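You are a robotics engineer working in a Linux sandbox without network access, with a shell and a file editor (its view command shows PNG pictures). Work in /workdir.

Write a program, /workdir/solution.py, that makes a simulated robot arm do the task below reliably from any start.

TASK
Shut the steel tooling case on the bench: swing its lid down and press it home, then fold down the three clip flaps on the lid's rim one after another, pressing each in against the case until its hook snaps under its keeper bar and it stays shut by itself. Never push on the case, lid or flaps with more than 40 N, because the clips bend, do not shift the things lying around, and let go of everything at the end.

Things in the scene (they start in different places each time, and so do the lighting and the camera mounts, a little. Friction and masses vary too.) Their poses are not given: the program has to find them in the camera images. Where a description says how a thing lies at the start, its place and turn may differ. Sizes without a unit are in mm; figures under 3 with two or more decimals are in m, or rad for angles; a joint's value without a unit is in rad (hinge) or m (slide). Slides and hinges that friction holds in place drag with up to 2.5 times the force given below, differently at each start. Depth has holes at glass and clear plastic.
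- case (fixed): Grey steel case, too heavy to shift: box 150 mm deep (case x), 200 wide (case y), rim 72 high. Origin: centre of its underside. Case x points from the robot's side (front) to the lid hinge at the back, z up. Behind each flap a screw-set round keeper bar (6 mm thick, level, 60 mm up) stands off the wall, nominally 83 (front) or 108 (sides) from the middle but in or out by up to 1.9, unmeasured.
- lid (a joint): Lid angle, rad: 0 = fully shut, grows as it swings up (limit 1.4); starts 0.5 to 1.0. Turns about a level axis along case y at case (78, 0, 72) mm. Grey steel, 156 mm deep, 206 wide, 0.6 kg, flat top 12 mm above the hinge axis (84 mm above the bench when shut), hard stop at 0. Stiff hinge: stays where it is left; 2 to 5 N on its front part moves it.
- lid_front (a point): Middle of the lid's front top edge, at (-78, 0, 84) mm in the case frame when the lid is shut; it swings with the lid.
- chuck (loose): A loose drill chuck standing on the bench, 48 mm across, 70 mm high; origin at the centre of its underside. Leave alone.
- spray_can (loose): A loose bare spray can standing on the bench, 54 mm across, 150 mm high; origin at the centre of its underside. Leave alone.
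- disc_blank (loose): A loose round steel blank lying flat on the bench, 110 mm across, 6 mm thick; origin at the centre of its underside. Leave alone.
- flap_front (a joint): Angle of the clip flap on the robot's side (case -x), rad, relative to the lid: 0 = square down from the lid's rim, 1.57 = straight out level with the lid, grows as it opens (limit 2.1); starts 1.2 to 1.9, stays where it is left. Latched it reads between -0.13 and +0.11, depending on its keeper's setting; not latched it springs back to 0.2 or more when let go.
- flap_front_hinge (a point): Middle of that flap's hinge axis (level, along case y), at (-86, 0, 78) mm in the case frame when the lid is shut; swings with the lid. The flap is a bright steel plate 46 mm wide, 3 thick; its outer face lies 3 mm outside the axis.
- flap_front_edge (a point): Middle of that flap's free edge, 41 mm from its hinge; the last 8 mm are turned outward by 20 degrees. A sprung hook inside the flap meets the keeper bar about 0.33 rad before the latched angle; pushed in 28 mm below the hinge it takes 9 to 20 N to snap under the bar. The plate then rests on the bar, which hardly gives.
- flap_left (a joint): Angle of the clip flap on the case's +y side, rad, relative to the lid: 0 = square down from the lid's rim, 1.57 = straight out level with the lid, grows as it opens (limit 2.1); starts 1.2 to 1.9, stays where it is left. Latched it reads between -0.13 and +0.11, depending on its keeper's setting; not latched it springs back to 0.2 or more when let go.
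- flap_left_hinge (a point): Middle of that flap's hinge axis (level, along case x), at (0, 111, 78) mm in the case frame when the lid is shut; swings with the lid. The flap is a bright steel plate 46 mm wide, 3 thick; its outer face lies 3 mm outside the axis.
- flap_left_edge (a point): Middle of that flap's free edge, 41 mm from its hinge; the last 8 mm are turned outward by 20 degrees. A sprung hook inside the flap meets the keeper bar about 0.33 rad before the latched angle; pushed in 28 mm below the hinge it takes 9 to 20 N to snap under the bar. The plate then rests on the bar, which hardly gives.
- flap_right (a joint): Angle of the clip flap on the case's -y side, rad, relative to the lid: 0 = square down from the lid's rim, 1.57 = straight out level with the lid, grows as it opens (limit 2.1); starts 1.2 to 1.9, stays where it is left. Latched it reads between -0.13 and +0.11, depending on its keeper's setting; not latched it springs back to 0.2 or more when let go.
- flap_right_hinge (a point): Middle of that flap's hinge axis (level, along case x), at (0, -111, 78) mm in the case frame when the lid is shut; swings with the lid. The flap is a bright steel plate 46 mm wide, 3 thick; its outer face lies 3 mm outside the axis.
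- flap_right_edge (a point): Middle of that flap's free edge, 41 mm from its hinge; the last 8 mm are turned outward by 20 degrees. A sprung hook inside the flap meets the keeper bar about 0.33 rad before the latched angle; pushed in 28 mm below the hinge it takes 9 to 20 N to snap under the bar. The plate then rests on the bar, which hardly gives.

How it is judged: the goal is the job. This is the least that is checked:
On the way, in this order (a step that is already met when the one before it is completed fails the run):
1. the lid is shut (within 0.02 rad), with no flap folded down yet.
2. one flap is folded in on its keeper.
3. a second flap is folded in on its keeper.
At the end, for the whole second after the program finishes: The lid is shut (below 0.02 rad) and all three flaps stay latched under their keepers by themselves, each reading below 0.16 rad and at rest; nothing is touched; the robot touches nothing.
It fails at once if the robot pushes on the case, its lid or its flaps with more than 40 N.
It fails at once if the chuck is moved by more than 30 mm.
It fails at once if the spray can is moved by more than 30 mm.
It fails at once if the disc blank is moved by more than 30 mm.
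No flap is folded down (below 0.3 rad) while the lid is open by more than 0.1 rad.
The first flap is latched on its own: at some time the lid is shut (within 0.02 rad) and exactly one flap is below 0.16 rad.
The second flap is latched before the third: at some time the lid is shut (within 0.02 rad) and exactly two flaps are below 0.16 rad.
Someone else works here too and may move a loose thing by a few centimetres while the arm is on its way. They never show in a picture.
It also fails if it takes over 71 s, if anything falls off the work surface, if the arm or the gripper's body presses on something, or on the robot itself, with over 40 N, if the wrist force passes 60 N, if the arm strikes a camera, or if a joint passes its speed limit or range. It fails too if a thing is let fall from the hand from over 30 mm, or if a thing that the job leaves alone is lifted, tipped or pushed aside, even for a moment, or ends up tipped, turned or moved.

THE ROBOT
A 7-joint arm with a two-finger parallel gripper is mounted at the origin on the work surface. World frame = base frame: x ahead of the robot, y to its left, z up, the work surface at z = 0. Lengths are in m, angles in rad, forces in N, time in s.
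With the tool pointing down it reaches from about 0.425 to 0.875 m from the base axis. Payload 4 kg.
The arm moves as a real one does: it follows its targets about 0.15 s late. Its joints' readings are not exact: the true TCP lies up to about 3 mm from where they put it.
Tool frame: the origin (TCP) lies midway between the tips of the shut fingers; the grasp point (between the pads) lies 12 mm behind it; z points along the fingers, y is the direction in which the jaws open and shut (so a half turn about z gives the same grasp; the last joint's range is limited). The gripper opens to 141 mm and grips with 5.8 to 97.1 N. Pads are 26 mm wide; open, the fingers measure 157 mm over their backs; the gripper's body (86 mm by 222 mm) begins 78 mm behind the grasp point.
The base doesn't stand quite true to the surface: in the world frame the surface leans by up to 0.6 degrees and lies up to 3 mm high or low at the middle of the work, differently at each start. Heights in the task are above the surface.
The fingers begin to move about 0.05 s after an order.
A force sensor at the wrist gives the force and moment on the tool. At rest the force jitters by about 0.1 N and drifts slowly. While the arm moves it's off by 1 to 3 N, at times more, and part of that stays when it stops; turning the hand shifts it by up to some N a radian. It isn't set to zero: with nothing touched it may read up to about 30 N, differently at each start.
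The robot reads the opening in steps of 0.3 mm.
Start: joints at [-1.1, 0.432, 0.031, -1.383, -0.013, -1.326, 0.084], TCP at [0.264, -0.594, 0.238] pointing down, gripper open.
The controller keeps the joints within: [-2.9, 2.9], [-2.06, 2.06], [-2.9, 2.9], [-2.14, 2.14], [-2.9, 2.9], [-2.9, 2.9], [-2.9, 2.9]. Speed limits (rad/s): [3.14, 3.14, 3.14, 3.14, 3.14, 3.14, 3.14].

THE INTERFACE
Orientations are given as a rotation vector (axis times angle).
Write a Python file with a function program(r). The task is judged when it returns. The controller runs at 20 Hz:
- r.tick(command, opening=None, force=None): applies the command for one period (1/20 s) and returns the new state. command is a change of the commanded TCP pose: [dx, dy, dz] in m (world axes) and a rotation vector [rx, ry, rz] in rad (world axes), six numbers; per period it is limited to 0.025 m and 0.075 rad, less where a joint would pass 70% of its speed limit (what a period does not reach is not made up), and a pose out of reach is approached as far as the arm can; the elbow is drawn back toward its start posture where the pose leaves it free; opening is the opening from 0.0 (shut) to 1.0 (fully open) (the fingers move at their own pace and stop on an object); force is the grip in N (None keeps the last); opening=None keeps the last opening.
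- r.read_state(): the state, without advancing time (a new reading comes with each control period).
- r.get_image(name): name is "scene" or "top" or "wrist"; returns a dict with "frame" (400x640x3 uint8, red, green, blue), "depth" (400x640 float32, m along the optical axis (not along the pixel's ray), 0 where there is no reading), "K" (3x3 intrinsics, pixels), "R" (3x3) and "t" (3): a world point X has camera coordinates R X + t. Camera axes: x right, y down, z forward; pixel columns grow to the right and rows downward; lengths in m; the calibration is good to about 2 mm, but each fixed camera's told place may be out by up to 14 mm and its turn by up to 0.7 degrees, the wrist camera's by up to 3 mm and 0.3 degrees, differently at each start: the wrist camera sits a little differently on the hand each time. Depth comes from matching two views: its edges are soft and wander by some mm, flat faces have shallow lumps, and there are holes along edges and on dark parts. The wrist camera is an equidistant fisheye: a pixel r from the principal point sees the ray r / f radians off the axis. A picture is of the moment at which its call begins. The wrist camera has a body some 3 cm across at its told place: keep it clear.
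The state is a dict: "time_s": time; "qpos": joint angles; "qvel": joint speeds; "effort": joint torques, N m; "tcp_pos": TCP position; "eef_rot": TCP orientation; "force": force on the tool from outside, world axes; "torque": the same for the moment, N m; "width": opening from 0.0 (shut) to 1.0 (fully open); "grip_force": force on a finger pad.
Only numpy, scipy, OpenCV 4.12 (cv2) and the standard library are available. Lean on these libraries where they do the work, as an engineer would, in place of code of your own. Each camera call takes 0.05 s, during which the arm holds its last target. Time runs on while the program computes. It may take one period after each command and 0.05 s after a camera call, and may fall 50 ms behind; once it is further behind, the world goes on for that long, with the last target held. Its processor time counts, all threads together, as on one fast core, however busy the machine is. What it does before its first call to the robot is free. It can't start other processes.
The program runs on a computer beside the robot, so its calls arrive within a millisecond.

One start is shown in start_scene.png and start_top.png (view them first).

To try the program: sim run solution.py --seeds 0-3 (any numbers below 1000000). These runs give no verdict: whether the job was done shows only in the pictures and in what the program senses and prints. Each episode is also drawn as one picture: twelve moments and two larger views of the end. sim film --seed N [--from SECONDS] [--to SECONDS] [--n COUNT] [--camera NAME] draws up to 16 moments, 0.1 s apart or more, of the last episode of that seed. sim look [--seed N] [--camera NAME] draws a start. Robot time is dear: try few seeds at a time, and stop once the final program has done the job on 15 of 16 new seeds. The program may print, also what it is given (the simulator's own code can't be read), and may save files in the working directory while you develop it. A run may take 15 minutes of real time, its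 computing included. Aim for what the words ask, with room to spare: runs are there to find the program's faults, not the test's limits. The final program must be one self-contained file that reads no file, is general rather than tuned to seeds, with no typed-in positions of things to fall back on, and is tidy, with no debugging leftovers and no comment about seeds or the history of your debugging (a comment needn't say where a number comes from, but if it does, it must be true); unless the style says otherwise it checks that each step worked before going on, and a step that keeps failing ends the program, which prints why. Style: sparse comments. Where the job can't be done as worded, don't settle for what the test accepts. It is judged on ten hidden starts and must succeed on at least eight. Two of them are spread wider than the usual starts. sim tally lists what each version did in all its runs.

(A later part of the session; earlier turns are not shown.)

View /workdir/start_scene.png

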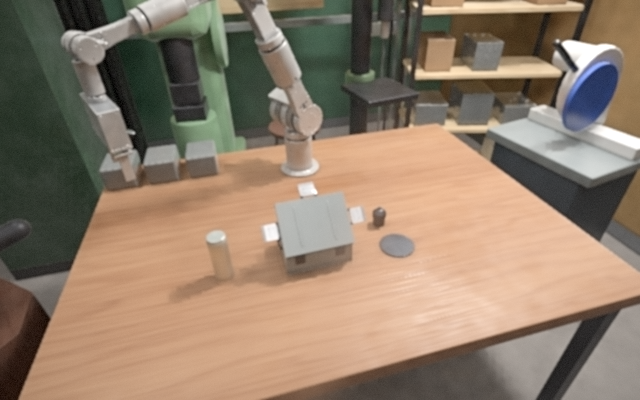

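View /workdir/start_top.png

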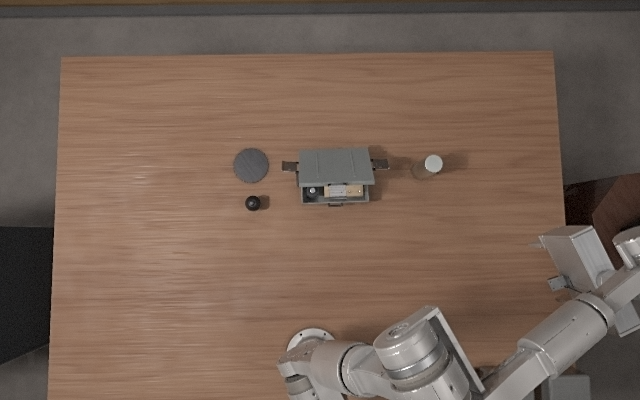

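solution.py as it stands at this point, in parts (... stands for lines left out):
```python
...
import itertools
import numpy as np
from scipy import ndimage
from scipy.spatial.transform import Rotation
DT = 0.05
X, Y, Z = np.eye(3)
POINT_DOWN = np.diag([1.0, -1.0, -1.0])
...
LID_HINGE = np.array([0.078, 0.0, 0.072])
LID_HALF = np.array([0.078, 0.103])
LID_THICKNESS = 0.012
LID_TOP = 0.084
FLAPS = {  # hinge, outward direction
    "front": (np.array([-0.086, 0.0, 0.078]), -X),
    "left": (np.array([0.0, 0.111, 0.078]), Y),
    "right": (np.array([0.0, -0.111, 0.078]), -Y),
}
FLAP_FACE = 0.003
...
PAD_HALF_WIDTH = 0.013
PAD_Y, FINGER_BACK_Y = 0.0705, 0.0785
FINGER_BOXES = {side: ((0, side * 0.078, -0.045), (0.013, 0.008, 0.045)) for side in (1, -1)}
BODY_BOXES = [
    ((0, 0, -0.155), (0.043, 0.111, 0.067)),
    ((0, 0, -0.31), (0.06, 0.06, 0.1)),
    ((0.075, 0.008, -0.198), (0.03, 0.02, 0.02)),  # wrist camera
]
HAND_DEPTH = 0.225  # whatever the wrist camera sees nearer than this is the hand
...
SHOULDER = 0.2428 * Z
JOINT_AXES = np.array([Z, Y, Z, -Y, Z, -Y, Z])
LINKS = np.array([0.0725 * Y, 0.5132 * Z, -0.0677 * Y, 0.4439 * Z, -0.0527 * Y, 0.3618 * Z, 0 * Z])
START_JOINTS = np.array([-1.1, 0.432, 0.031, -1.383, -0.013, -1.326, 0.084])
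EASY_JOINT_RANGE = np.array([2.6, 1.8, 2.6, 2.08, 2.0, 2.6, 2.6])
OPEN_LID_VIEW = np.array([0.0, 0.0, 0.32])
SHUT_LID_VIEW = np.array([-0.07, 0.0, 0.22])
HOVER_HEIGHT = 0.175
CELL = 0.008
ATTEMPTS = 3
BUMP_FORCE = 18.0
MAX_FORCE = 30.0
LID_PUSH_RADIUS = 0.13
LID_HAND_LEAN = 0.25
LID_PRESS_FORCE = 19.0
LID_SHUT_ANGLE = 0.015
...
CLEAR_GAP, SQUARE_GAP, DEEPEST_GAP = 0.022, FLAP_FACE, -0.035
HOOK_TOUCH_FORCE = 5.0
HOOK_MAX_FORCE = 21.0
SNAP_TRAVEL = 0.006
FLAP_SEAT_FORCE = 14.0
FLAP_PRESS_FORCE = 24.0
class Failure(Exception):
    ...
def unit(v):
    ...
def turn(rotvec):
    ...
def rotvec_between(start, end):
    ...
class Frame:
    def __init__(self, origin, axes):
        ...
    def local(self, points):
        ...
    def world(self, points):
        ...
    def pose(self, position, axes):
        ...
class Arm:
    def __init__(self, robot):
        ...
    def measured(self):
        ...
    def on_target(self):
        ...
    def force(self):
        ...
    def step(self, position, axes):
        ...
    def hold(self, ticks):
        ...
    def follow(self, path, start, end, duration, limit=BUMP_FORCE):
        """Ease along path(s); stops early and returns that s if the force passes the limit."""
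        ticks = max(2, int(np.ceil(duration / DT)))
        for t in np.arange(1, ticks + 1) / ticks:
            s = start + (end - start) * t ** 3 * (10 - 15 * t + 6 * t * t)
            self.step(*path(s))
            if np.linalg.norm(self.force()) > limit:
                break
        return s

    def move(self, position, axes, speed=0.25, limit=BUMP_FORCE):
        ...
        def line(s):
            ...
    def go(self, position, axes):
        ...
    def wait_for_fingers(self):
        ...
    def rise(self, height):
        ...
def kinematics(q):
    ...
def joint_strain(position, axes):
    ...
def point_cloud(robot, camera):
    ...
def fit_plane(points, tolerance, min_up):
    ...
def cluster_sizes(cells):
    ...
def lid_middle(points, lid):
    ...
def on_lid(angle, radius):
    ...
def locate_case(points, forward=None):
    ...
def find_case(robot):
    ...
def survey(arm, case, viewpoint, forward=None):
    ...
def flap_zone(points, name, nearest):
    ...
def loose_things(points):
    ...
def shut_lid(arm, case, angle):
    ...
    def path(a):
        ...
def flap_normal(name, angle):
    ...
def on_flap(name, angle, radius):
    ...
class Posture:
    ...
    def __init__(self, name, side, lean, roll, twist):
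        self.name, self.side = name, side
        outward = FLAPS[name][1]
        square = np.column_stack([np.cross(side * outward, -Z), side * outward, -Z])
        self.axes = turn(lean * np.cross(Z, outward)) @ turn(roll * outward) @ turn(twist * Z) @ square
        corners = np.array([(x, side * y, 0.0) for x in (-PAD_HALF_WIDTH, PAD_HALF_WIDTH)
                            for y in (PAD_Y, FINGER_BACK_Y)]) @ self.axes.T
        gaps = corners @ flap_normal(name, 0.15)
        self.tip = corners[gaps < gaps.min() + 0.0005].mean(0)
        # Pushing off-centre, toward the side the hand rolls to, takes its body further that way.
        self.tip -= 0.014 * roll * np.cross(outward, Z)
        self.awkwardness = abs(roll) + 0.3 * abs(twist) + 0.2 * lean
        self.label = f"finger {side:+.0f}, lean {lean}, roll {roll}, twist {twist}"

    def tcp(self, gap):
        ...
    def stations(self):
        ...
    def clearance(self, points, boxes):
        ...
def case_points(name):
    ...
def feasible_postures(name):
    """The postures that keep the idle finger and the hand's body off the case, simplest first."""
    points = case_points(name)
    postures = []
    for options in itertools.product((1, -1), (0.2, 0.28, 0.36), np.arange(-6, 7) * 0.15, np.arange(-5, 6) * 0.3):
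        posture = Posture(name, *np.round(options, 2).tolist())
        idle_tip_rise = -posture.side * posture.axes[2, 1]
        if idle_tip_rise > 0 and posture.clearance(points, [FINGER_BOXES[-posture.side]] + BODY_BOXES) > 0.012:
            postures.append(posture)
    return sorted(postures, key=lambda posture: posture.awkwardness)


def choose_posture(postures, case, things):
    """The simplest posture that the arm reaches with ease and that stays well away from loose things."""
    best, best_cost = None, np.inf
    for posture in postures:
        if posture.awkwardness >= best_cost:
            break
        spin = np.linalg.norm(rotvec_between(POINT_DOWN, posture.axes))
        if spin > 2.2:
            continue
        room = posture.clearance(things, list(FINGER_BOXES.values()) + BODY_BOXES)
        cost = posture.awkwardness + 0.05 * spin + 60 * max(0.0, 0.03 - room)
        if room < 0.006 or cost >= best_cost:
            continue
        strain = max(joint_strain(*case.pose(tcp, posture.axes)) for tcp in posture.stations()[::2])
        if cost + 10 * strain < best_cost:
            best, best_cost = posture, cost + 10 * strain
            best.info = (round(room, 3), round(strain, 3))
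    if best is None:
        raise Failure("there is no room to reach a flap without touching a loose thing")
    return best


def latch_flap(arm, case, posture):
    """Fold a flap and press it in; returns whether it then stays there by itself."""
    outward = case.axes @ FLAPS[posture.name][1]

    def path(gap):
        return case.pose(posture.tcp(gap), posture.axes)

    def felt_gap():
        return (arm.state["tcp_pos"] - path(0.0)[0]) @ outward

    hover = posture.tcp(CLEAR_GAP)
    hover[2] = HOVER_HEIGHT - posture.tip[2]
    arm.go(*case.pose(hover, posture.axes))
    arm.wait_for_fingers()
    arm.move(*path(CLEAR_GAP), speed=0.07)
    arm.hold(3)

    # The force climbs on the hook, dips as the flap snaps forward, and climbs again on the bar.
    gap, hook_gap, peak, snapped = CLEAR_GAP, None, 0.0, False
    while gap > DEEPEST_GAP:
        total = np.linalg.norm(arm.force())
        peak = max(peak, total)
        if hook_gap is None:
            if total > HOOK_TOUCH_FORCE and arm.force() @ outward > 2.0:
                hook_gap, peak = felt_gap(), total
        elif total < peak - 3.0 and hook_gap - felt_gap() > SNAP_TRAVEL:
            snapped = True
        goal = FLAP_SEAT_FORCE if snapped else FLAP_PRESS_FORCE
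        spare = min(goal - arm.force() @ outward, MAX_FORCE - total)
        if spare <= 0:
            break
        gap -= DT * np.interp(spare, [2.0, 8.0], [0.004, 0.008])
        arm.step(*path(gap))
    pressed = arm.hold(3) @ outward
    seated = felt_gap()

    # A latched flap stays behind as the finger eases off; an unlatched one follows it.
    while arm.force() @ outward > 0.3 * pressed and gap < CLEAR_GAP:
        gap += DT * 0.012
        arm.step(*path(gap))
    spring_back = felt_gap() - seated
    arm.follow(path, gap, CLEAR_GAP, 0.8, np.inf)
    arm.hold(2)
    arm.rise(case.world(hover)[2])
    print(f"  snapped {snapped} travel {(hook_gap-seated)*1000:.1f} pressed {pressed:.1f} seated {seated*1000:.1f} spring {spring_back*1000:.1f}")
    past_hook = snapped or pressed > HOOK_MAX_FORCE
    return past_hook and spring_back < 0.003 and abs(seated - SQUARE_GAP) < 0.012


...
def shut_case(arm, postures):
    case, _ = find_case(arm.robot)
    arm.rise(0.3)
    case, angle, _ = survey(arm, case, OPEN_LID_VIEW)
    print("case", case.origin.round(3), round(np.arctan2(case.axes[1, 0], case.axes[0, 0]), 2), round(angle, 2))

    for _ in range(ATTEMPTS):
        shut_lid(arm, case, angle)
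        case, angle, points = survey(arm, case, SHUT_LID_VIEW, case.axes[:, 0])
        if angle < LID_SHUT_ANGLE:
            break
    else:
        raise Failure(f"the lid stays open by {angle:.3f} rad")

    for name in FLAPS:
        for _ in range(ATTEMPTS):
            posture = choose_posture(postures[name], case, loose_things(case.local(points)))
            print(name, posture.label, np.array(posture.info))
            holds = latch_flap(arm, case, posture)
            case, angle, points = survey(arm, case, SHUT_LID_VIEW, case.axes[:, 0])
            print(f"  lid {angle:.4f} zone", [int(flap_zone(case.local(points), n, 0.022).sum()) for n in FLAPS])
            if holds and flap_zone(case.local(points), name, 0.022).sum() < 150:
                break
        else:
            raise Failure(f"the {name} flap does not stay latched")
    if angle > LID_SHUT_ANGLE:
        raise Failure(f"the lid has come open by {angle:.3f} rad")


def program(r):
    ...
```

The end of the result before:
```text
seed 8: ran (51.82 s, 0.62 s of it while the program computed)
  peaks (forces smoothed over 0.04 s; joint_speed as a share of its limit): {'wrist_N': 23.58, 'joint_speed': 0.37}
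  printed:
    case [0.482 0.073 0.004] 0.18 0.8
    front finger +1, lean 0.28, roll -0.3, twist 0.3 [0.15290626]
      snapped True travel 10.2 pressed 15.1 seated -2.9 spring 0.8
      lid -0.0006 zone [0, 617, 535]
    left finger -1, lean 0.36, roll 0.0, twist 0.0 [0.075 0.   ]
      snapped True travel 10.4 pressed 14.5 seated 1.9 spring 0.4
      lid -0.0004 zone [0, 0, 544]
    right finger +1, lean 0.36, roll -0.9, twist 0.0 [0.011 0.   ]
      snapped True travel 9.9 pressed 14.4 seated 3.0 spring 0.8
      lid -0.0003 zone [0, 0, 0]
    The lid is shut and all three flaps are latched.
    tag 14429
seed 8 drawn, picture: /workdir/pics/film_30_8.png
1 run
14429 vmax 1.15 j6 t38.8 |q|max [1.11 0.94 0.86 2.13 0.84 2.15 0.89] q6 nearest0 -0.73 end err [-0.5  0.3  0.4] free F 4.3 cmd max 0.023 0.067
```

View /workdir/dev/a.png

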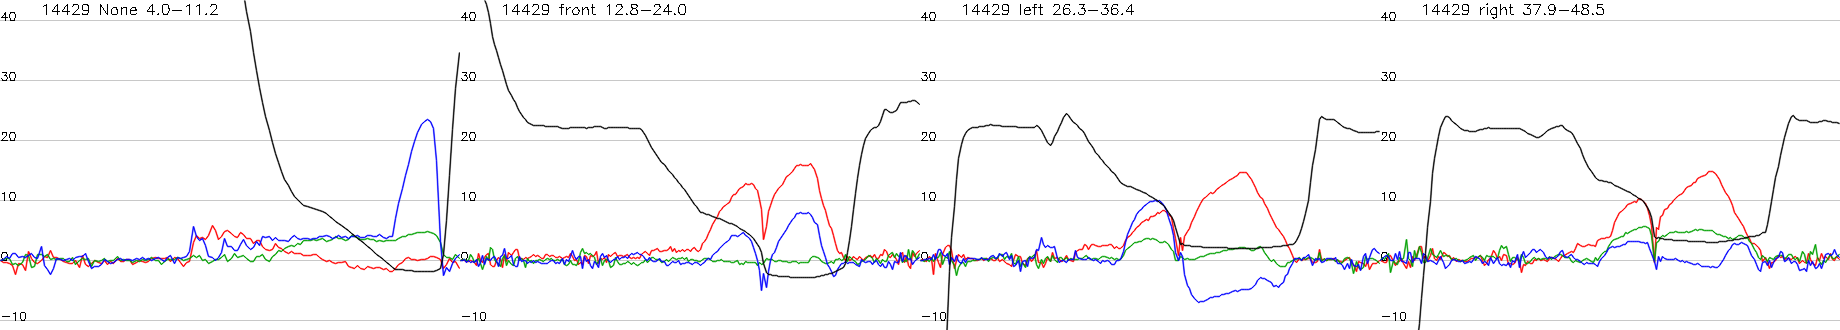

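```bash
cd /workdir; python3 - <<'E'
import re
s=open('solution.py').read()
for key in ('self.label =','best.info =','print("case"','print(name, posture','print(f"  lid'):
    assert s.count(key)==1,key
    s=''.join(l for l in s.splitlines(True) if key not in l)
s=re.sub(r'    print\(f"  snapped.*\n','',s)
a='''    return past_hook and spring_back < 0.003 and abs(seated - SQUARE_GAP) < 0.012
'''
s=s.replace(a,'''    holds = past_hook and spring_back < 0.003 and abs(seated - SQUARE_GAP) < 0.012
    print(f"{posture.name} flap: {'snap felt' if snapped else 'no snap felt'}, pressed with {pressed:.0f} N, "
          f"{'holds' if holds else 'does not hold'}")
    return holds
''')
s=s.replace("*np.round(options, 2).tolist()","*options")
s=s.replace('''            if holds and flap_zone(case.local(points), name, 0.022).sum() < 150:
''','''            sticks_out = flap_zone(case.local(points), name, CLEAR_GAP).sum() > 150
            if holds and not sticks_out:
''')
s=s.replace('''stays open by {angle:.3f} rad")
''','''stays open by {angle:.3f} rad")
    print(f"lid: shut at {angle:.3f} rad")
''')
s=s.replace("    gap, hook_gap, peak, snapped = CLEAR_GAP, None, 0.0, False","    gap, hook_gap, peak, snapped = CLEAR_GAP, None, 0.0, False")
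s=s.replace("stops early and returns that s if the force passes the limit.","stops early if the force passes the limit. Returns the last s.")
open('solution.py','w').write(s)
E
cat solution.py; awk 'length>120' solution.py
```

```text
"""Shut the tooling case's lid, then latch its three clip flaps one after another."""
import itertools

import numpy as np
from scipy import ndimage
from scipy.spatial.transform import Rotation

DT = 0.05
X, Y, Z = np.eye(3)
POINT_DOWN = np.diag([1.0, -1.0, -1.0])

# The case, in its own frame.
LID_HINGE = np.array([0.078, 0.0, 0.072])
LID_HALF = np.array([0.078, 0.103])
LID_THICKNESS = 0.012
LID_TOP = 0.084
FLAPS = {  # hinge, outward direction
    "front": (np.array([-0.086, 0.0, 0.078]), -X),
    "left": (np.array([0.0, 0.111, 0.078]), Y),
    "right": (np.array([0.0, -0.111, 0.078]), -Y),
}
FLAP_FACE = 0.003

# The open hand, in the tool frame. Boxes are (centre, half size).
PAD_HALF_WIDTH = 0.013
PAD_Y, FINGER_BACK_Y = 0.0705, 0.0785
FINGER_BOXES = {side: ((0, side * 0.078, -0.045), (0.013, 0.008, 0.045)) for side in (1, -1)}
BODY_BOXES = [
    ((0, 0, -0.155), (0.043, 0.111, 0.067)),
    ((0, 0, -0.31), (0.06, 0.06, 0.1)),
    ((0.075, 0.008, -0.198), (0.03, 0.02, 0.02)),  # wrist camera
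]

HAND_DEPTH = 0.225  # whatever the wrist camera sees nearer than this is the hand

# The arm: shoulder height, then each joint's axis and the link that follows it.
SHOULDER = 0.2428 * Z
JOINT_AXES = np.array([Z, Y, Z, -Y, Z, -Y, Z])
LINKS = np.array([0.0725 * Y, 0.5132 * Z, -0.0677 * Y, 0.4439 * Z, -0.0527 * Y, 0.3618 * Z, 0 * Z])
START_JOINTS = np.array([-1.1, 0.432, 0.031, -1.383, -0.013, -1.326, 0.084])
EASY_JOINT_RANGE = np.array([2.6, 1.8, 2.6, 2.08, 2.0, 2.6, 2.6])

OPEN_LID_VIEW = np.array([0.0, 0.0, 0.32])
SHUT_LID_VIEW = np.array([-0.07, 0.0, 0.22])
HOVER_HEIGHT = 0.175
CELL = 0.008
ATTEMPTS = 3
BUMP_FORCE = 18.0
MAX_FORCE = 30.0

LID_PUSH_RADIUS = 0.13
LID_HAND_LEAN = 0.25
LID_PRESS_FORCE = 19.0
LID_SHUT_ANGLE = 0.015

# A fingertip's gap is how far it is outside a flap's hinge axis.
CLEAR_GAP, SQUARE_GAP, DEEPEST_GAP = 0.022, FLAP_FACE, -0.035
HOOK_TOUCH_FORCE = 5.0
HOOK_MAX_FORCE = 21.0
SNAP_TRAVEL = 0.006
FLAP_SEAT_FORCE = 14.0
FLAP_PRESS_FORCE = 24.0


class Failure(Exception):
    pass


def unit(v):
    return v / np.linalg.norm(v)


def turn(rotvec):
    return Rotation.from_rotvec(rotvec).as_matrix()


def rotvec_between(start, end):
    return Rotation.from_matrix(end @ start.T).as_rotvec()


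class Frame:
    def __init__(self, origin, axes):
        self.origin, self.axes = origin, axes

    def local(self, points):
        return (points - self.origin) @ self.axes

    def world(self, points):
        return self.origin + points @ self.axes.T

    def pose(self, position, axes):
        return self.world(position), self.axes @ axes


# ---------------------------------------------------------------- motion

class Arm:
    def __init__(self, robot):
        self.robot = robot
        self.state = robot.read_state()
        self.bias = self.state["force"]
        self.opening = 1.0
        self.position, self.axes, _ = kinematics(START_JOINTS)

    def measured(self):
        return self.state["tcp_pos"].copy(), turn(self.state["eef_rot"])

    def on_target(self):
        position, axes = self.measured()
        return (np.linalg.norm(position - self.position) < 0.006
                and np.linalg.norm(rotvec_between(axes, self.axes)) < 0.03)

    def force(self):
        return self.state["force"] - self.bias

    def step(self, position, axes):
        command = np.r_[position - self.position, rotvec_between(self.axes, axes)]
        self.state = self.robot.tick(command, self.opening, 60.0)
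        self.position, self.axes = position, axes

    def hold(self, ticks):
        """Stand still; returns the mean force over the last few periods."""
        forces = []
        for _ in range(ticks):
            self.step(self.position, self.axes)
            forces.append(self.force())
        return np.mean(forces[-3:], axis=0)

    def follow(self, path, start, end, duration, limit=BUMP_FORCE):
        """Ease along path(s); stops early if the force passes the limit. Returns the last s."""
        ticks = max(2, int(np.ceil(duration / DT)))
        for t in np.arange(1, ticks + 1) / ticks:
            s = start + (end - start) * t ** 3 * (10 - 15 * t + 6 * t * t)
            self.step(*path(s))
            if np.linalg.norm(self.force()) > limit:
                break
        return s

    def move(self, position, axes, speed=0.25, limit=BUMP_FORCE):
        p0, a0 = self.position, self.axes
        spin = rotvec_between(a0, axes)
        distance, angle = np.linalg.norm(position - p0), np.linalg.norm(spin)
        gentle = np.sqrt(6.0 * max(distance, 0.4 * angle))
        duration = max(distance / speed, angle / 0.75, gentle, 0.3)

        def line(s):
            return p0 + s * (position - p0), turn(s * spin) @ a0

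        reached = self.follow(line, 0.0, 1.0, duration, limit)
        if reached < 1.0:
            self.follow(line, reached, max(0.0, reached - 0.4 / duration), 0.6, np.inf)
            raise Failure("the hand bumped into something")

    def go(self, position, axes):
        """Move through free air, make sure that the pose was reached, and zero the force."""
        for _ in range(3):
            self.move(position, axes)
            self.bias = self.bias + self.hold(7)
            if self.on_target():
                return
            self.hold(10)
            if self.on_target():
                return
            self.position, self.axes = self.measured()
        raise Failure("the arm cannot reach a pose it needs")

    def wait_for_fingers(self):
        for _ in range(60):
            if abs(self.state["width"] - self.opening) < 0.02:
                return
            self.hold(1)
        raise Failure("the fingers do not reach their opening")

    def rise(self, height):
        self.move(self.position + max(0.0, height - self.position[2]) * Z, self.axes, 0.1, np.inf)


def kinematics(q):
    """TCP position, tool axes and Jacobian."""
    frames = np.array(list(itertools.accumulate(turn(JOINT_AXES * q[:, None]), np.matmul)))
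    links = np.einsum("nij,nj->ni", frames, LINKS)
    levers = np.cumsum(links[::-1], axis=0)[::-1]
    spins = np.einsum("nij,nj->ni", frames, JOINT_AXES)
    return SHOULDER + levers[0], frames[-1] * [-1, -1, 1], np.hstack([np.cross(spins, levers), spins]).T


def joint_strain(position, axes):
    """How far (rad) the joints must leave their easy range for a pose, with the elbow kept upright."""
    heading = np.arctan2(position[1], position[0])
    twist = np.angle(np.exp(1j * (heading - np.arctan2(axes[1, 0], axes[0, 0]))))
    q = np.array([heading, 0.4, 0.0, -1.8, 0.0, -0.9, twist])
    free = [0, 1, 3, 4, 5, 6]
    for _ in range(15):
        at, facing, jacobian = kinematics(q)
        error = np.r_[position - at, rotvec_between(facing, axes)]
        if np.linalg.norm(error) < 1e-3:
            return np.maximum(np.abs(q) - EASY_JOINT_RANGE, 0).sum()
        change = np.linalg.lstsq(jacobian[:, free], error, rcond=1e-3)[0]
        q[free] += change / max(1.0, np.abs(change).max() / 0.5)
    return np.inf


# ---------------------------------------------------------------- vision

def point_cloud(robot, camera):
    image = robot.get_image(camera)
    K, depth = image["K"], image["depth"]
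    valid = depth > 0
    if camera == "wrist":
        valid &= ~ndimage.maximum_filter(valid & (depth < HAND_DEPTH), 9)
    v, u = np.nonzero(valid)
    x, y = (u - K[0, 2]) / K[0, 0], (v - K[1, 2]) / K[1, 1]
    if camera == "wrist":
        angle = np.hypot(x, y) + 1e-9
        stretch = np.tan(angle) / angle
        x, y = x * stretch, y * stretch
    points = np.column_stack([x, y, np.ones_like(x)]) * depth[v, u, None]
    return (points - image["t"]) @ image["R"]


def fit_plane(points, tolerance, min_up):
    """The dominant upward-facing plane, as a point and a normal."""
    if len(points) < 200:
        raise Failure("too few depth readings")
    rng = np.random.default_rng(0)
    sample = points[rng.choice(len(points), 3000)]
    a, b, c = sample[rng.choice(len(sample), (3, 200))]
    normals = np.cross(b - a, c - a)
    normals /= np.linalg.norm(normals, axis=1, keepdims=True) + 1e-12
    votes = (np.abs(sample @ normals.T - np.sum(a * normals, 1)) < tolerance).sum(0)
    best = np.argmax(votes * (np.abs(normals[:, 2]) > min_up))
    origin, normal = a[best], normals[best]
    for _ in range(3):
        near = sample[np.abs((sample - origin) @ normal) < tolerance]
        origin = near.mean(0)
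        normal = np.linalg.eigh(np.cov(near.T))[1][:, 0]
    return origin, normal * np.sign(normal[2])


def cluster_sizes(cells):
    """For each integer grid cell, how many of the given cells belong to its connected cluster."""
    index = tuple((cells - cells.min(0)).astype(int).T)
    grid = np.zeros([axis.max() + 1 for axis in index], bool)
    grid[index] = True
    labels = ndimage.label(grid, np.ones([3] * grid.ndim))[0][index]
    return np.bincount(labels)[labels]


def lid_middle(points, lid):
    """Middle of the lid's top from its four edges, leaving out the stretches that carry flaps."""
    flat = lid.local(points)
    flat = flat[np.abs(flat[:, 2]) < 0.004, :2]
    middle, size = np.median(flat, axis=0), np.zeros(2)
    for along, across in [(1, 0), (0, 1)] * 2:
        offset = np.abs(flat - middle)
        band = (offset[:, across] > 0.035) & (offset[:, across] < LID_HALF[across] - 0.01)
        band &= offset[:, along] < LID_HALF[along] + 0.03
        if band.sum() < 50:
            raise Failure("the lid's edges cannot be seen")
        low, high = np.percentile(flat[band, along], [1, 99])
        middle[along], size[along] = (low + high) / 2, high - low
    if np.abs(size - 2 * LID_HALF).max() > 0.025:
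        raise Failure(f"what should be the lid measures {np.round(size * 1000)} mm")
    return lid.world(np.r_[middle, 0.0])


def on_lid(angle, radius):
    """The point of the lid's top at this distance ahead of the hinge, in the case frame."""
    return LID_HINGE + turn(angle * Y) @ [-radius, 0.0, LID_THICKNESS]


def locate_case(points, forward=None):
    """The case frame and the lid's angle. An open lid's slope tells the heading; else it must be given."""
    bench, up = fit_plane(points, 0.004, 0.98)
    raised = points[(points - bench) @ up > 0.065]
    if not len(raised):
        raise Failure("nothing stands on the bench")
    sizes = cluster_sizes(np.round(raised[:, :2] / CELL))
    raised = raised[sizes == sizes.max()]
    top, normal = fit_plane(raised, 0.003, 0.3)
    heading = normal if forward is None else forward
    across = unit(np.cross(up, heading))
    axes = np.column_stack([np.cross(across, up), across, up])
    angle = np.arctan2(normal @ axes[:, 0], normal @ up)
    middle = lid_middle(raised, Frame(top, axes @ turn(angle * Y)))
    return Frame(middle - axes @ on_lid(angle, LID_HALF[0]), axes), angle


def find_case(robot):
    for camera in ("top", "scene", "top", "scene"):
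        points = point_cloud(robot, camera)
        x, y, z = points.T
        in_reach = (x > 0.2) & (np.hypot(x, y) < 0.95) & (np.abs(z - 0.1) < 0.17)
        off_hand = np.linalg.norm(points - robot.read_state()["tcp_pos"], axis=1) > 0.13
        try:
            return locate_case(points[in_reach & off_hand])
        except Failure as failure:
            reason = failure
    raise Failure(f"the case was not found: {reason}")


def survey(arm, case, viewpoint, forward=None):
    """Look down from above the case; returns its frame, the lid's angle and the points seen."""
    for lift in (0.0, 0.03, 0.06):
        arm.go(*case.pose(viewpoint + lift * Z, POINT_DOWN))
        points = point_cloud(arm.robot, "wrist")
        points = points[np.linalg.norm(points - case.origin, axis=1) < 0.42]
        try:
            return *locate_case(points, forward), points
        except Failure as failure:
            reason = failure
    raise Failure(f"the wrist camera cannot make out the case: {reason}")


def flap_zone(points, name, nearest):
    """Mask of the points (case frame) in the space that a flap sweeps, from this far outside its hinge."""
    hinge, outward = FLAPS[name]
    out, along, up = ((points - hinge) @ np.column_stack([outward, np.cross(Z, outward), Z])).T
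    return (out > nearest) & (out < 0.055) & (np.abs(along) < 0.035) & (np.abs(up + 0.005) < 0.04)


def loose_things(points):
    """Points (case frame) filling whatever stands beside the case, from its top down to the bench."""
    beside = (np.abs(points[:, :2]) > [0.1, 0.125]).any(1)
    for name in FLAPS:
        beside &= ~flap_zone(points, name, 0.0)
    cells, counts = np.unique(np.round(points[beside & (points[:, 2] > 0.025)] / CELL), axis=0, return_counts=True)
    cells = cells[counts >= 4]
    if len(cells):
        cells = cells[cluster_sizes(cells) >= 20]
    columns = [np.column_stack([cells[:, :2], np.minimum(cells[:, 2], level)]) for level in range(3, 30, 2)]
    return np.unique(np.vstack(columns), axis=0) * CELL


# ---------------------------------------------------------------- lid

def shut_lid(arm, case, angle):
    hand = turn(LID_HAND_LEAN * Y) @ POINT_DOWN

    def path(a):
        corner_drop = PAD_HALF_WIDTH * abs(np.sin(max(a, 0.0) - LID_HAND_LEAN))
        return case.pose(on_lid(a, LID_PUSH_RADIUS) + corner_drop * turn(a * Y) @ Z, hand)

    arm.opening = 0.0
    start = angle + 0.2
    arm.move(path(start)[0] + 0.03 * Z, path(start)[1])
    arm.wait_for_fingers()
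    arm.go(*path(start))
    a = arm.follow(path, start, 0.05, 0.8 + 2.2 * start, LID_PRESS_FORCE + 3.0)
    while (spare := LID_PRESS_FORCE - np.linalg.norm(arm.force())) > 0 and a > -0.2:
        a -= DT * np.interp(spare, [2.0, 12.0], [0.03, 0.07])
        arm.step(*path(a))
    arm.hold(3)
    arm.rise(case.origin[2] + 0.13)
    arm.opening = 1.0


# ---------------------------------------------------------------- flaps

def flap_normal(name, angle):
    return np.cos(angle) * FLAPS[name][1] + np.sin(angle) * Z


def on_flap(name, angle, radius):
    hinge, outward = FLAPS[name]
    return hinge + radius * (np.sin(angle) * outward - np.cos(angle) * Z) + FLAP_FACE * flap_normal(name, angle)


class Posture:
    """A way to hold the open hand (case frame) so that one fingertip pushes a flap.

    The hand leans away from the wall, to keep the finger off the flap's hinge, rolls along
    the wall, and twists about its own axis. Untwisted, the idle finger is over the lid.
    """

    def __init__(self, name, side, lean, roll, twist):
        self.name, self.side = name, side
        outward = FLAPS[name][1]
        square = np.column_stack([np.cross(side * outward, -Z), side * outward, -Z])
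        self.axes = turn(lean * np.cross(Z, outward)) @ turn(roll * outward) @ turn(twist * Z) @ square
        corners = np.array([(x, side * y, 0.0) for x in (-PAD_HALF_WIDTH, PAD_HALF_WIDTH)
                            for y in (PAD_Y, FINGER_BACK_Y)]) @ self.axes.T
        gaps = corners @ flap_normal(name, 0.15)
        self.tip = corners[gaps < gaps.min() + 0.0005].mean(0)
        # Pushing off-centre, toward the side the hand rolls to, takes its body further that way.
        self.tip -= 0.014 * roll * np.cross(outward, Z)
        self.awkwardness = abs(roll) + 0.3 * abs(twist) + 0.2 * lean

    def tcp(self, gap):
        """The fingertip slopes down with the flap at first, then runs level toward the wall."""
        hinge, outward = FLAPS[self.name]
        drop = np.interp(gap, [0.012, CLEAR_GAP], [0.030, 0.023])
        return hinge + gap * outward - drop * Z - self.tip

    def stations(self):
        return np.array([self.tcp(gap) for gap in (CLEAR_GAP, 0.012, SQUARE_GAP - 0.005)])

    def clearance(self, points, boxes):
        """Least distance from the points to these boxes of the hand during the push."""
        in_tool = (points - self.stations()[:, None]) @ self.axes
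        return min(np.linalg.norm(np.maximum(np.abs(in_tool - centre) - half, 0), axis=2).min(initial=1.0)
                   for centre, half in boxes)


def case_points(name):
    """The lid's top, and all that the other flaps may sweep."""
    grid = np.meshgrid(np.linspace(-1, 1, 17) * LID_HALF[0], np.linspace(-1, 1, 21) * LID_HALF[1], LID_TOP)
    flaps = [on_flap(other, angle, radius) + offset * np.cross(Z, FLAPS[other][1])
             for other in FLAPS if other != name
             for angle in (0.0, 0.6, 1.2, 1.6, 2.0) for radius in (0.0, 0.02, 0.042)
             for offset in (-0.023, -0.008, 0.008, 0.023)]
    return np.vstack([np.column_stack([g.ravel() for g in grid]), flaps])


def feasible_postures(name):
    """The postures that keep the idle finger and the hand's body off the case, simplest first."""
    points = case_points(name)
    postures = []
    for options in itertools.product((1, -1), (0.2, 0.28, 0.36), np.arange(-6, 7) * 0.15, np.arange(-5, 6) * 0.3):
        posture = Posture(name, *options)
        idle_tip_rise = -posture.side * posture.axes[2, 1]
        if idle_tip_rise > 0 and posture.clearance(points, [FINGER_BOXES[-posture.side]] + BODY_BOXES) > 0.012:
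            postures.append(posture)
    return sorted(postures, key=lambda posture: posture.awkwardness)


def choose_posture(postures, case, things):
    """The simplest posture that the arm reaches with ease and that stays well away from loose things."""
    best, best_cost = None, np.inf
    for posture in postures:
        if posture.awkwardness >= best_cost:
            break
        spin = np.linalg.norm(rotvec_between(POINT_DOWN, posture.axes))
        if spin > 2.2:
            continue
        room = posture.clearance(things, list(FINGER_BOXES.values()) + BODY_BOXES)
        cost = posture.awkwardness + 0.05 * spin + 60 * max(0.0, 0.03 - room)
        if room < 0.006 or cost >= best_cost:
            continue
        strain = max(joint_strain(*case.pose(tcp, posture.axes)) for tcp in posture.stations()[::2])
        if cost + 10 * strain < best_cost:
            best, best_cost = posture, cost + 10 * strain
    if best is None:
        raise Failure("there is no room to reach a flap without touching a loose thing")
    return best


def latch_flap(arm, case, posture):
    """Fold a flap and press it in; returns whether it then stays there by itself."""
    outward = case.axes @ FLAPS[posture.name][1]

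    def path(gap):
        return case.pose(posture.tcp(gap), posture.axes)

    def felt_gap():
        return (arm.state["tcp_pos"] - path(0.0)[0]) @ outward

    hover = posture.tcp(CLEAR_GAP)
    hover[2] = HOVER_HEIGHT - posture.tip[2]
    arm.go(*case.pose(hover, posture.axes))
    arm.wait_for_fingers()
    arm.move(*path(CLEAR_GAP), speed=0.07)
    arm.hold(3)

    # The force climbs on the hook, dips as the flap snaps forward, and climbs again on the bar.
    gap, hook_gap, peak, snapped = CLEAR_GAP, None, 0.0, False
    while gap > DEEPEST_GAP:
        total = np.linalg.norm(arm.force())
        peak = max(peak, total)
        if hook_gap is None:
            if total > HOOK_TOUCH_FORCE and arm.force() @ outward > 2.0:
                hook_gap, peak = felt_gap(), total
        elif total < peak - 3.0 and hook_gap - felt_gap() > SNAP_TRAVEL:
            snapped = True
        goal = FLAP_SEAT_FORCE if snapped else FLAP_PRESS_FORCE
        spare = min(goal - arm.force() @ outward, MAX_FORCE - total)
        if spare <= 0:
            break
        gap -= DT * np.interp(spare, [2.0, 8.0], [0.004, 0.008])
        arm.step(*path(gap))
    pressed = arm.hold(3) @ outward
    seated = felt_gap()

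    # A latched flap stays behind as the finger eases off; an unlatched one follows it.
    while arm.force() @ outward > 0.3 * pressed and gap < CLEAR_GAP:
        gap += DT * 0.012
        arm.step(*path(gap))
    spring_back = felt_gap() - seated
    arm.follow(path, gap, CLEAR_GAP, 0.8, np.inf)
    arm.hold(2)
    arm.rise(case.world(hover)[2])
    past_hook = snapped or pressed > HOOK_MAX_FORCE
    holds = past_hook and spring_back < 0.003 and abs(seated - SQUARE_GAP) < 0.012
    print(f"{posture.name} flap: {'snap felt' if snapped else 'no snap felt'}, pressed with {pressed:.0f} N, "
          f"{'holds' if holds else 'does not hold'}")
    return holds


# ---------------------------------------------------------------- the job

def shut_case(arm, postures):
    case, _ = find_case(arm.robot)
    arm.rise(0.3)
    case, angle, _ = survey(arm, case, OPEN_LID_VIEW)

    for _ in range(ATTEMPTS):
        shut_lid(arm, case, angle)
        case, angle, points = survey(arm, case, SHUT_LID_VIEW, case.axes[:, 0])
        if angle < LID_SHUT_ANGLE:
            break
    else:
        raise Failure(f"the lid stays open by {angle:.3f} rad")
    print(f"lid: shut at {angle:.3f} rad")

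    for name in FLAPS:
        for _ in range(ATTEMPTS):
            posture = choose_posture(postures[name], case, loose_things(case.local(points)))
            holds = latch_flap(arm, case, posture)
            case, angle, points = survey(arm, case, SHUT_LID_VIEW, case.axes[:, 0])
            sticks_out = flap_zone(case.local(points), name, CLEAR_GAP).sum() > 150
            if holds and not sticks_out:
                break
        else:
            raise Failure(f"the {name} flap does not stay latched")
    if angle > LID_SHUT_ANGLE:
        raise Failure(f"the lid has come open by {angle:.3f} rad")


def program(r):
    postures = {name: feasible_postures(name) for name in FLAPS}
    arm = Arm(r)
    try:
        shut_case(arm, postures)
        print("The lid is shut and all three flaps are latched.")
    except Failure as failure:
        print("Stopped:", failure)
        arm.rise(0.25)
```

```bash
cd /workdir; sim run solution.py --seeds 100-107 | grep -v printed:
```

```text
seed 100: ran (52.78 s, 0.28 s of it while the program computed)
  peaks (forces smoothed over 0.04 s; joint_speed as a share of its limit): {'wrist_N': 22.96, 'joint_speed': 0.6}
    lid: shut at -0.001 rad
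    front flap: snap felt, pressed with 15 N, holds
    left flap: snap felt, pressed with 14 N, holds
    right flap: snap felt, pressed with 14 N, holds
    The lid is shut and all three flaps are latched.
seed 101: ran (52.0 s)
  peaks (forces smoothed over 0.04 s; joint_speed as a share of its limit): {'wrist_N': 22.26, 'joint_speed': 0.31}
    lid: shut at 0.001 rad
    front flap: snap felt, pressed with 14 N, holds
    left flap: snap felt, pressed with 15 N, holds
    right flap: snap felt, pressed with 14 N, holds
    The lid is shut and all three flaps are latched.
seed 102: ran (50.04 s, 0.14 s of it while the program computed)
  peaks (forces smoothed over 0.04 s; joint_speed as a share of its limit): {'wrist_N': 21.32, 'joint_speed': 0.37}
    lid: shut at -0.004 rad
    front flap: snap felt, pressed with 15 N, holds
    left flap: snap felt, pressed with 14 N, holds
    right flap: snap felt, pressed with 14 N, holds
    The lid is shut and all three flaps are latched.
seed 103: ran (50.85 s)
  peaks (forces smoothed over 0.04 s; joint_speed as a share of its limit): {'wrist_N': 21.5, 'joint_speed': 0.42}
    lid: shut at 0.000 rad
    front flap: snap felt, pressed with 15 N, holds
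    left flap: snap felt, pressed with 14 N, holds
    right flap: snap felt, pressed with 14 N, holds
    The lid is shut and all three flaps are latched.
seed 104: ran (50.65 s)
  peaks (forces smoothed over 0.04 s; joint_speed as a share of its limit): {'wrist_N': 22.43, 'joint_speed': 0.42}
    lid: shut at 0.001 rad
    front flap: snap felt, pressed with 15 N, holds
    left flap: snap felt, pressed with 14 N, holds
    right flap: snap felt, pressed with 15 N, holds
    The lid is shut and all three flaps are latched.
seed 105: ran (52.26 s, 0.06 s of it while the program computed)
  peaks (forces smoothed over 0.04 s; joint_speed as a share of its limit): {'wrist_N': 21.74, 'joint_speed': 0.37}
    lid: shut at -0.001 rad
    front flap: snap felt, pressed with 15 N, holds
    left flap: snap felt, pressed with 14 N, holds
    right flap: snap felt, pressed with 15 N, holds
    The lid is shut and all three flaps are latched.
seed 106: ran (51.73 s, 0.08 s of it while the program computed)
  peaks (forces smoothed over 0.04 s; joint_speed as a share of its limit): {'wrist_N': 22.25, 'joint_speed': 0.32}
    lid: shut at 0.001 rad
    front flap: snap felt, pressed with 15 N, holds
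    left flap: snap felt, pressed with 14 N, holds
    right flap: snap felt, pressed with 14 N, holds
    The lid is shut and all three flaps are latched.
seed 107: ran (49.8 s)
  peaks (forces smoothed over 0.04 s; joint_speed as a share of its limit): {'wrist_N': 22.08, 'joint_speed': 0.39}
    lid: shut at -0.004 rad
    front flap: snap felt, pressed with 15 N, holds
    left flap: snap felt, pressed with 15 N, holds
    right flap: snap felt, pressed with 15 N, holds
    The lid is shut and all three flaps are latched.
seed 100 drawn, picture: /workdir/pics/film_38_100.png
seed 101 drawn, picture: /workdir/pics/film_38_101.png
seed 102 drawn, picture: /workdir/pics/film_38_102.png
seed 103 drawn, picture: /workdir/pics/film_38_103.png
seed 104 drawn, picture: /workdir/pics/film_38_104.png
seed 105 drawn, picture: /workdir/pics/film_38_105.png
seed 106 drawn, picture: /workdir/pics/film_38_106.png
seed 107 drawn, picture: /workdir/pics/film_38_107.png
8 run
```

```bash
cd /workdir; sim run solution.py --seeds 108-115 | grep -v -e printed: -e drawn; sim tally | tail -4; python3 - <<'E'
import cv2,glob,numpy as np
ims=[]
for s in range(100,116):
    im=cv2.imread(glob.glob(f'pics/film_*_{s}.png')[0])[750:970,80:540].copy();cv2.putText(im,str(s),(5,20),0,.7,(255,255,255),2);ims.append(im)
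cv2.imwrite('dev/a.png',np.vstack([np.hstack(ims[i:i+4]) for i in range(0,16,4)]))
E
```

View /workdir/dev/a.png

```text
seed 108: ran (50.3 s)
  peaks (forces smoothed over 0.04 s; joint_speed as a share of its limit): {'wrist_N': 22.26, 'joint_speed': 0.33}
    lid: shut at -0.001 rad
    front flap: snap felt, pressed with 15 N, holds
    left flap: snap felt, pressed with 15 N, holds
    right flap: snap felt, pressed with 14 N, holds
    The lid is shut and all three flaps are latched.
seed 109: ran (49.9 s)
  peaks (forces smoothed over 0.04 s; joint_speed as a share of its limit): {'wrist_N': 21.54, 'joint_speed': 0.43}
    lid: shut at 0.002 rad
    front flap: snap felt, pressed with 15 N, holds
    left flap: snap felt, pressed with 15 N, holds
    right flap: snap felt, pressed with 15 N, holds
    The lid is shut and all three flaps are latched.
seed 110: ran (51.84 s, 0.19 s of it while the program computed)
  peaks (forces smoothed over 0.04 s; joint_speed as a share of its limit): {'wrist_N': 21.88, 'joint_speed': 0.39}
    lid: shut at 0.002 rad
    front flap: snap felt, pressed with 15 N, holds
    left flap: snap felt, pressed with 14 N, holds
    right flap: snap felt, pressed with 14 N, holds
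    The lid is shut and all three flaps are latched.
seed 111: ran (51.05 s)
  peaks (forces smoothed over 0.04 s; joint_speed as a share of its limit): {'wrist_N': 20.03, 'joint_speed': 0.39}
    lid: shut at -0.003 rad
    front flap: snap felt, pressed with 15 N, holds
    left flap: snap felt, pressed with 15 N, holds
    right flap: snap felt, pressed with 15 N, holds
    The lid is shut and all three flaps are latched.
seed 112: ran (50.9 s, 0.05 s of it while the program computed)
  peaks (forces smoothed over 0.04 s; joint_speed as a share of its limit): {'wrist_N': 21.7, 'joint_speed': 0.33}
    lid: shut at -0.004 rad
    front flap: snap felt, pressed with 15 N, holds
    left flap: snap felt, pressed with 15 N, holds
    right flap: snap felt, pressed with 14 N, holds
    The lid is shut and all three flaps are latched.
seed 113: ran (49.5 s)
  peaks (forces smoothed over 0.04 s; joint_speed as a share of its limit): {'wrist_N': 21.91, 'joint_speed': 0.38}
    lid: shut at 0.001 rad
    front flap: snap felt, pressed with 15 N, holds
    left flap: snap felt, pressed with 15 N, holds
    right flap: snap felt, pressed with 15 N, holds
    The lid is shut and all three flaps are latched.
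seed 114: ran (50.44 s, 0.24 s of it while the program computed)
  peaks (forces smoothed over 0.04 s; joint_speed as a share of its limit): {'wrist_N': 22.61, 'joint_speed': 0.3}
    lid: shut at 0.001 rad
    front flap: snap felt, pressed with 15 N, holds
    left flap: snap felt, pressed with 14 N, holds
    right flap: snap felt, pressed with 14 N, holds
    The lid is shut and all three flaps are latched.
seed 115: ran (49.9 s)
  peaks (forces smoothed over 0.04 s; joint_speed as a share of its limit): {'wrist_N': 21.23, 'joint_speed': 0.29}
    lid: shut at 0.001 rad
    front flap: snap felt, pressed with 15 N, holds
    left flap: snap felt, pressed with 15 N, holds
    right flap: snap felt, pressed with 15 N, holds
    The lid is shut and all three flaps are latched.
8 run
version 7, dev/weak.py: 1 runs, on seeds 5; peak wrist force 22 N, highest fall 0 mm, largest shift of a thing to be left alone 0 mm
version 8, dev/run.py: 4 runs, on seeds 6-9; peak wrist force 25 N, highest fall 0 mm, largest shift of a thing to be left alone 0 mm
version 9, dev/stress.py: 1 runs, on seeds 8; peak wrist force 24 N, highest fall 0 mm, largest shift of a thing to be left alone 0 mm
version 10, solution.py as it stands: 16 runs, on seeds 100-115; peak wrist force 23 N, highest fall 0 mm, largest shift of a thing to be left alone 0 mm
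```

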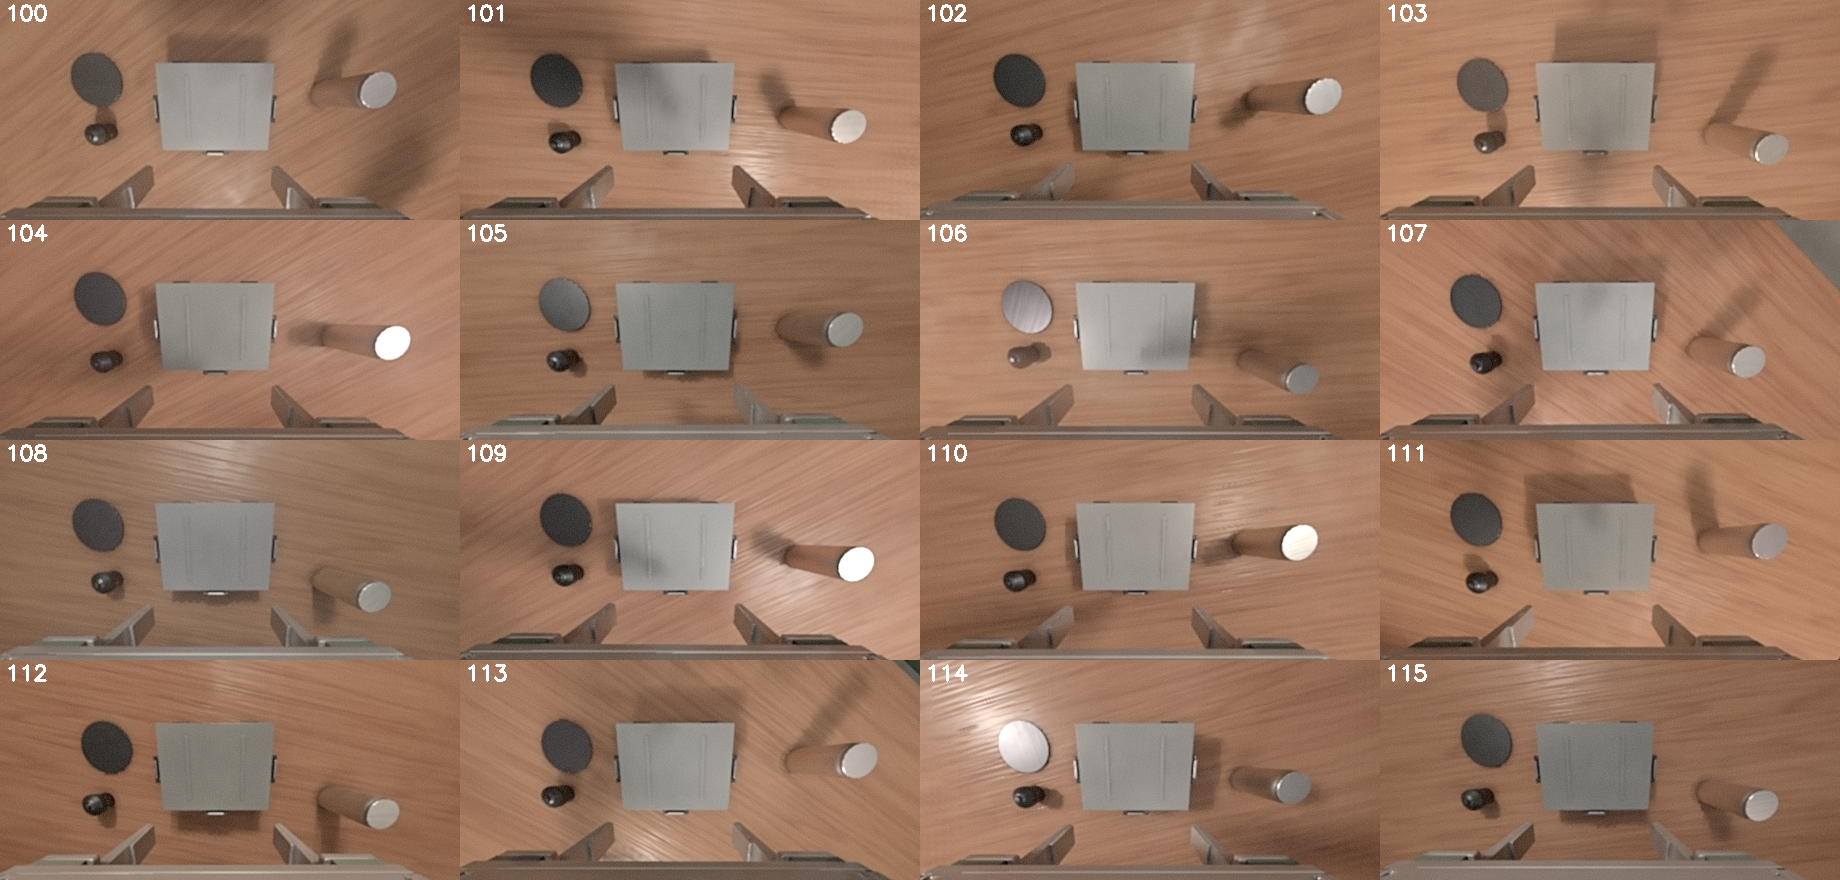

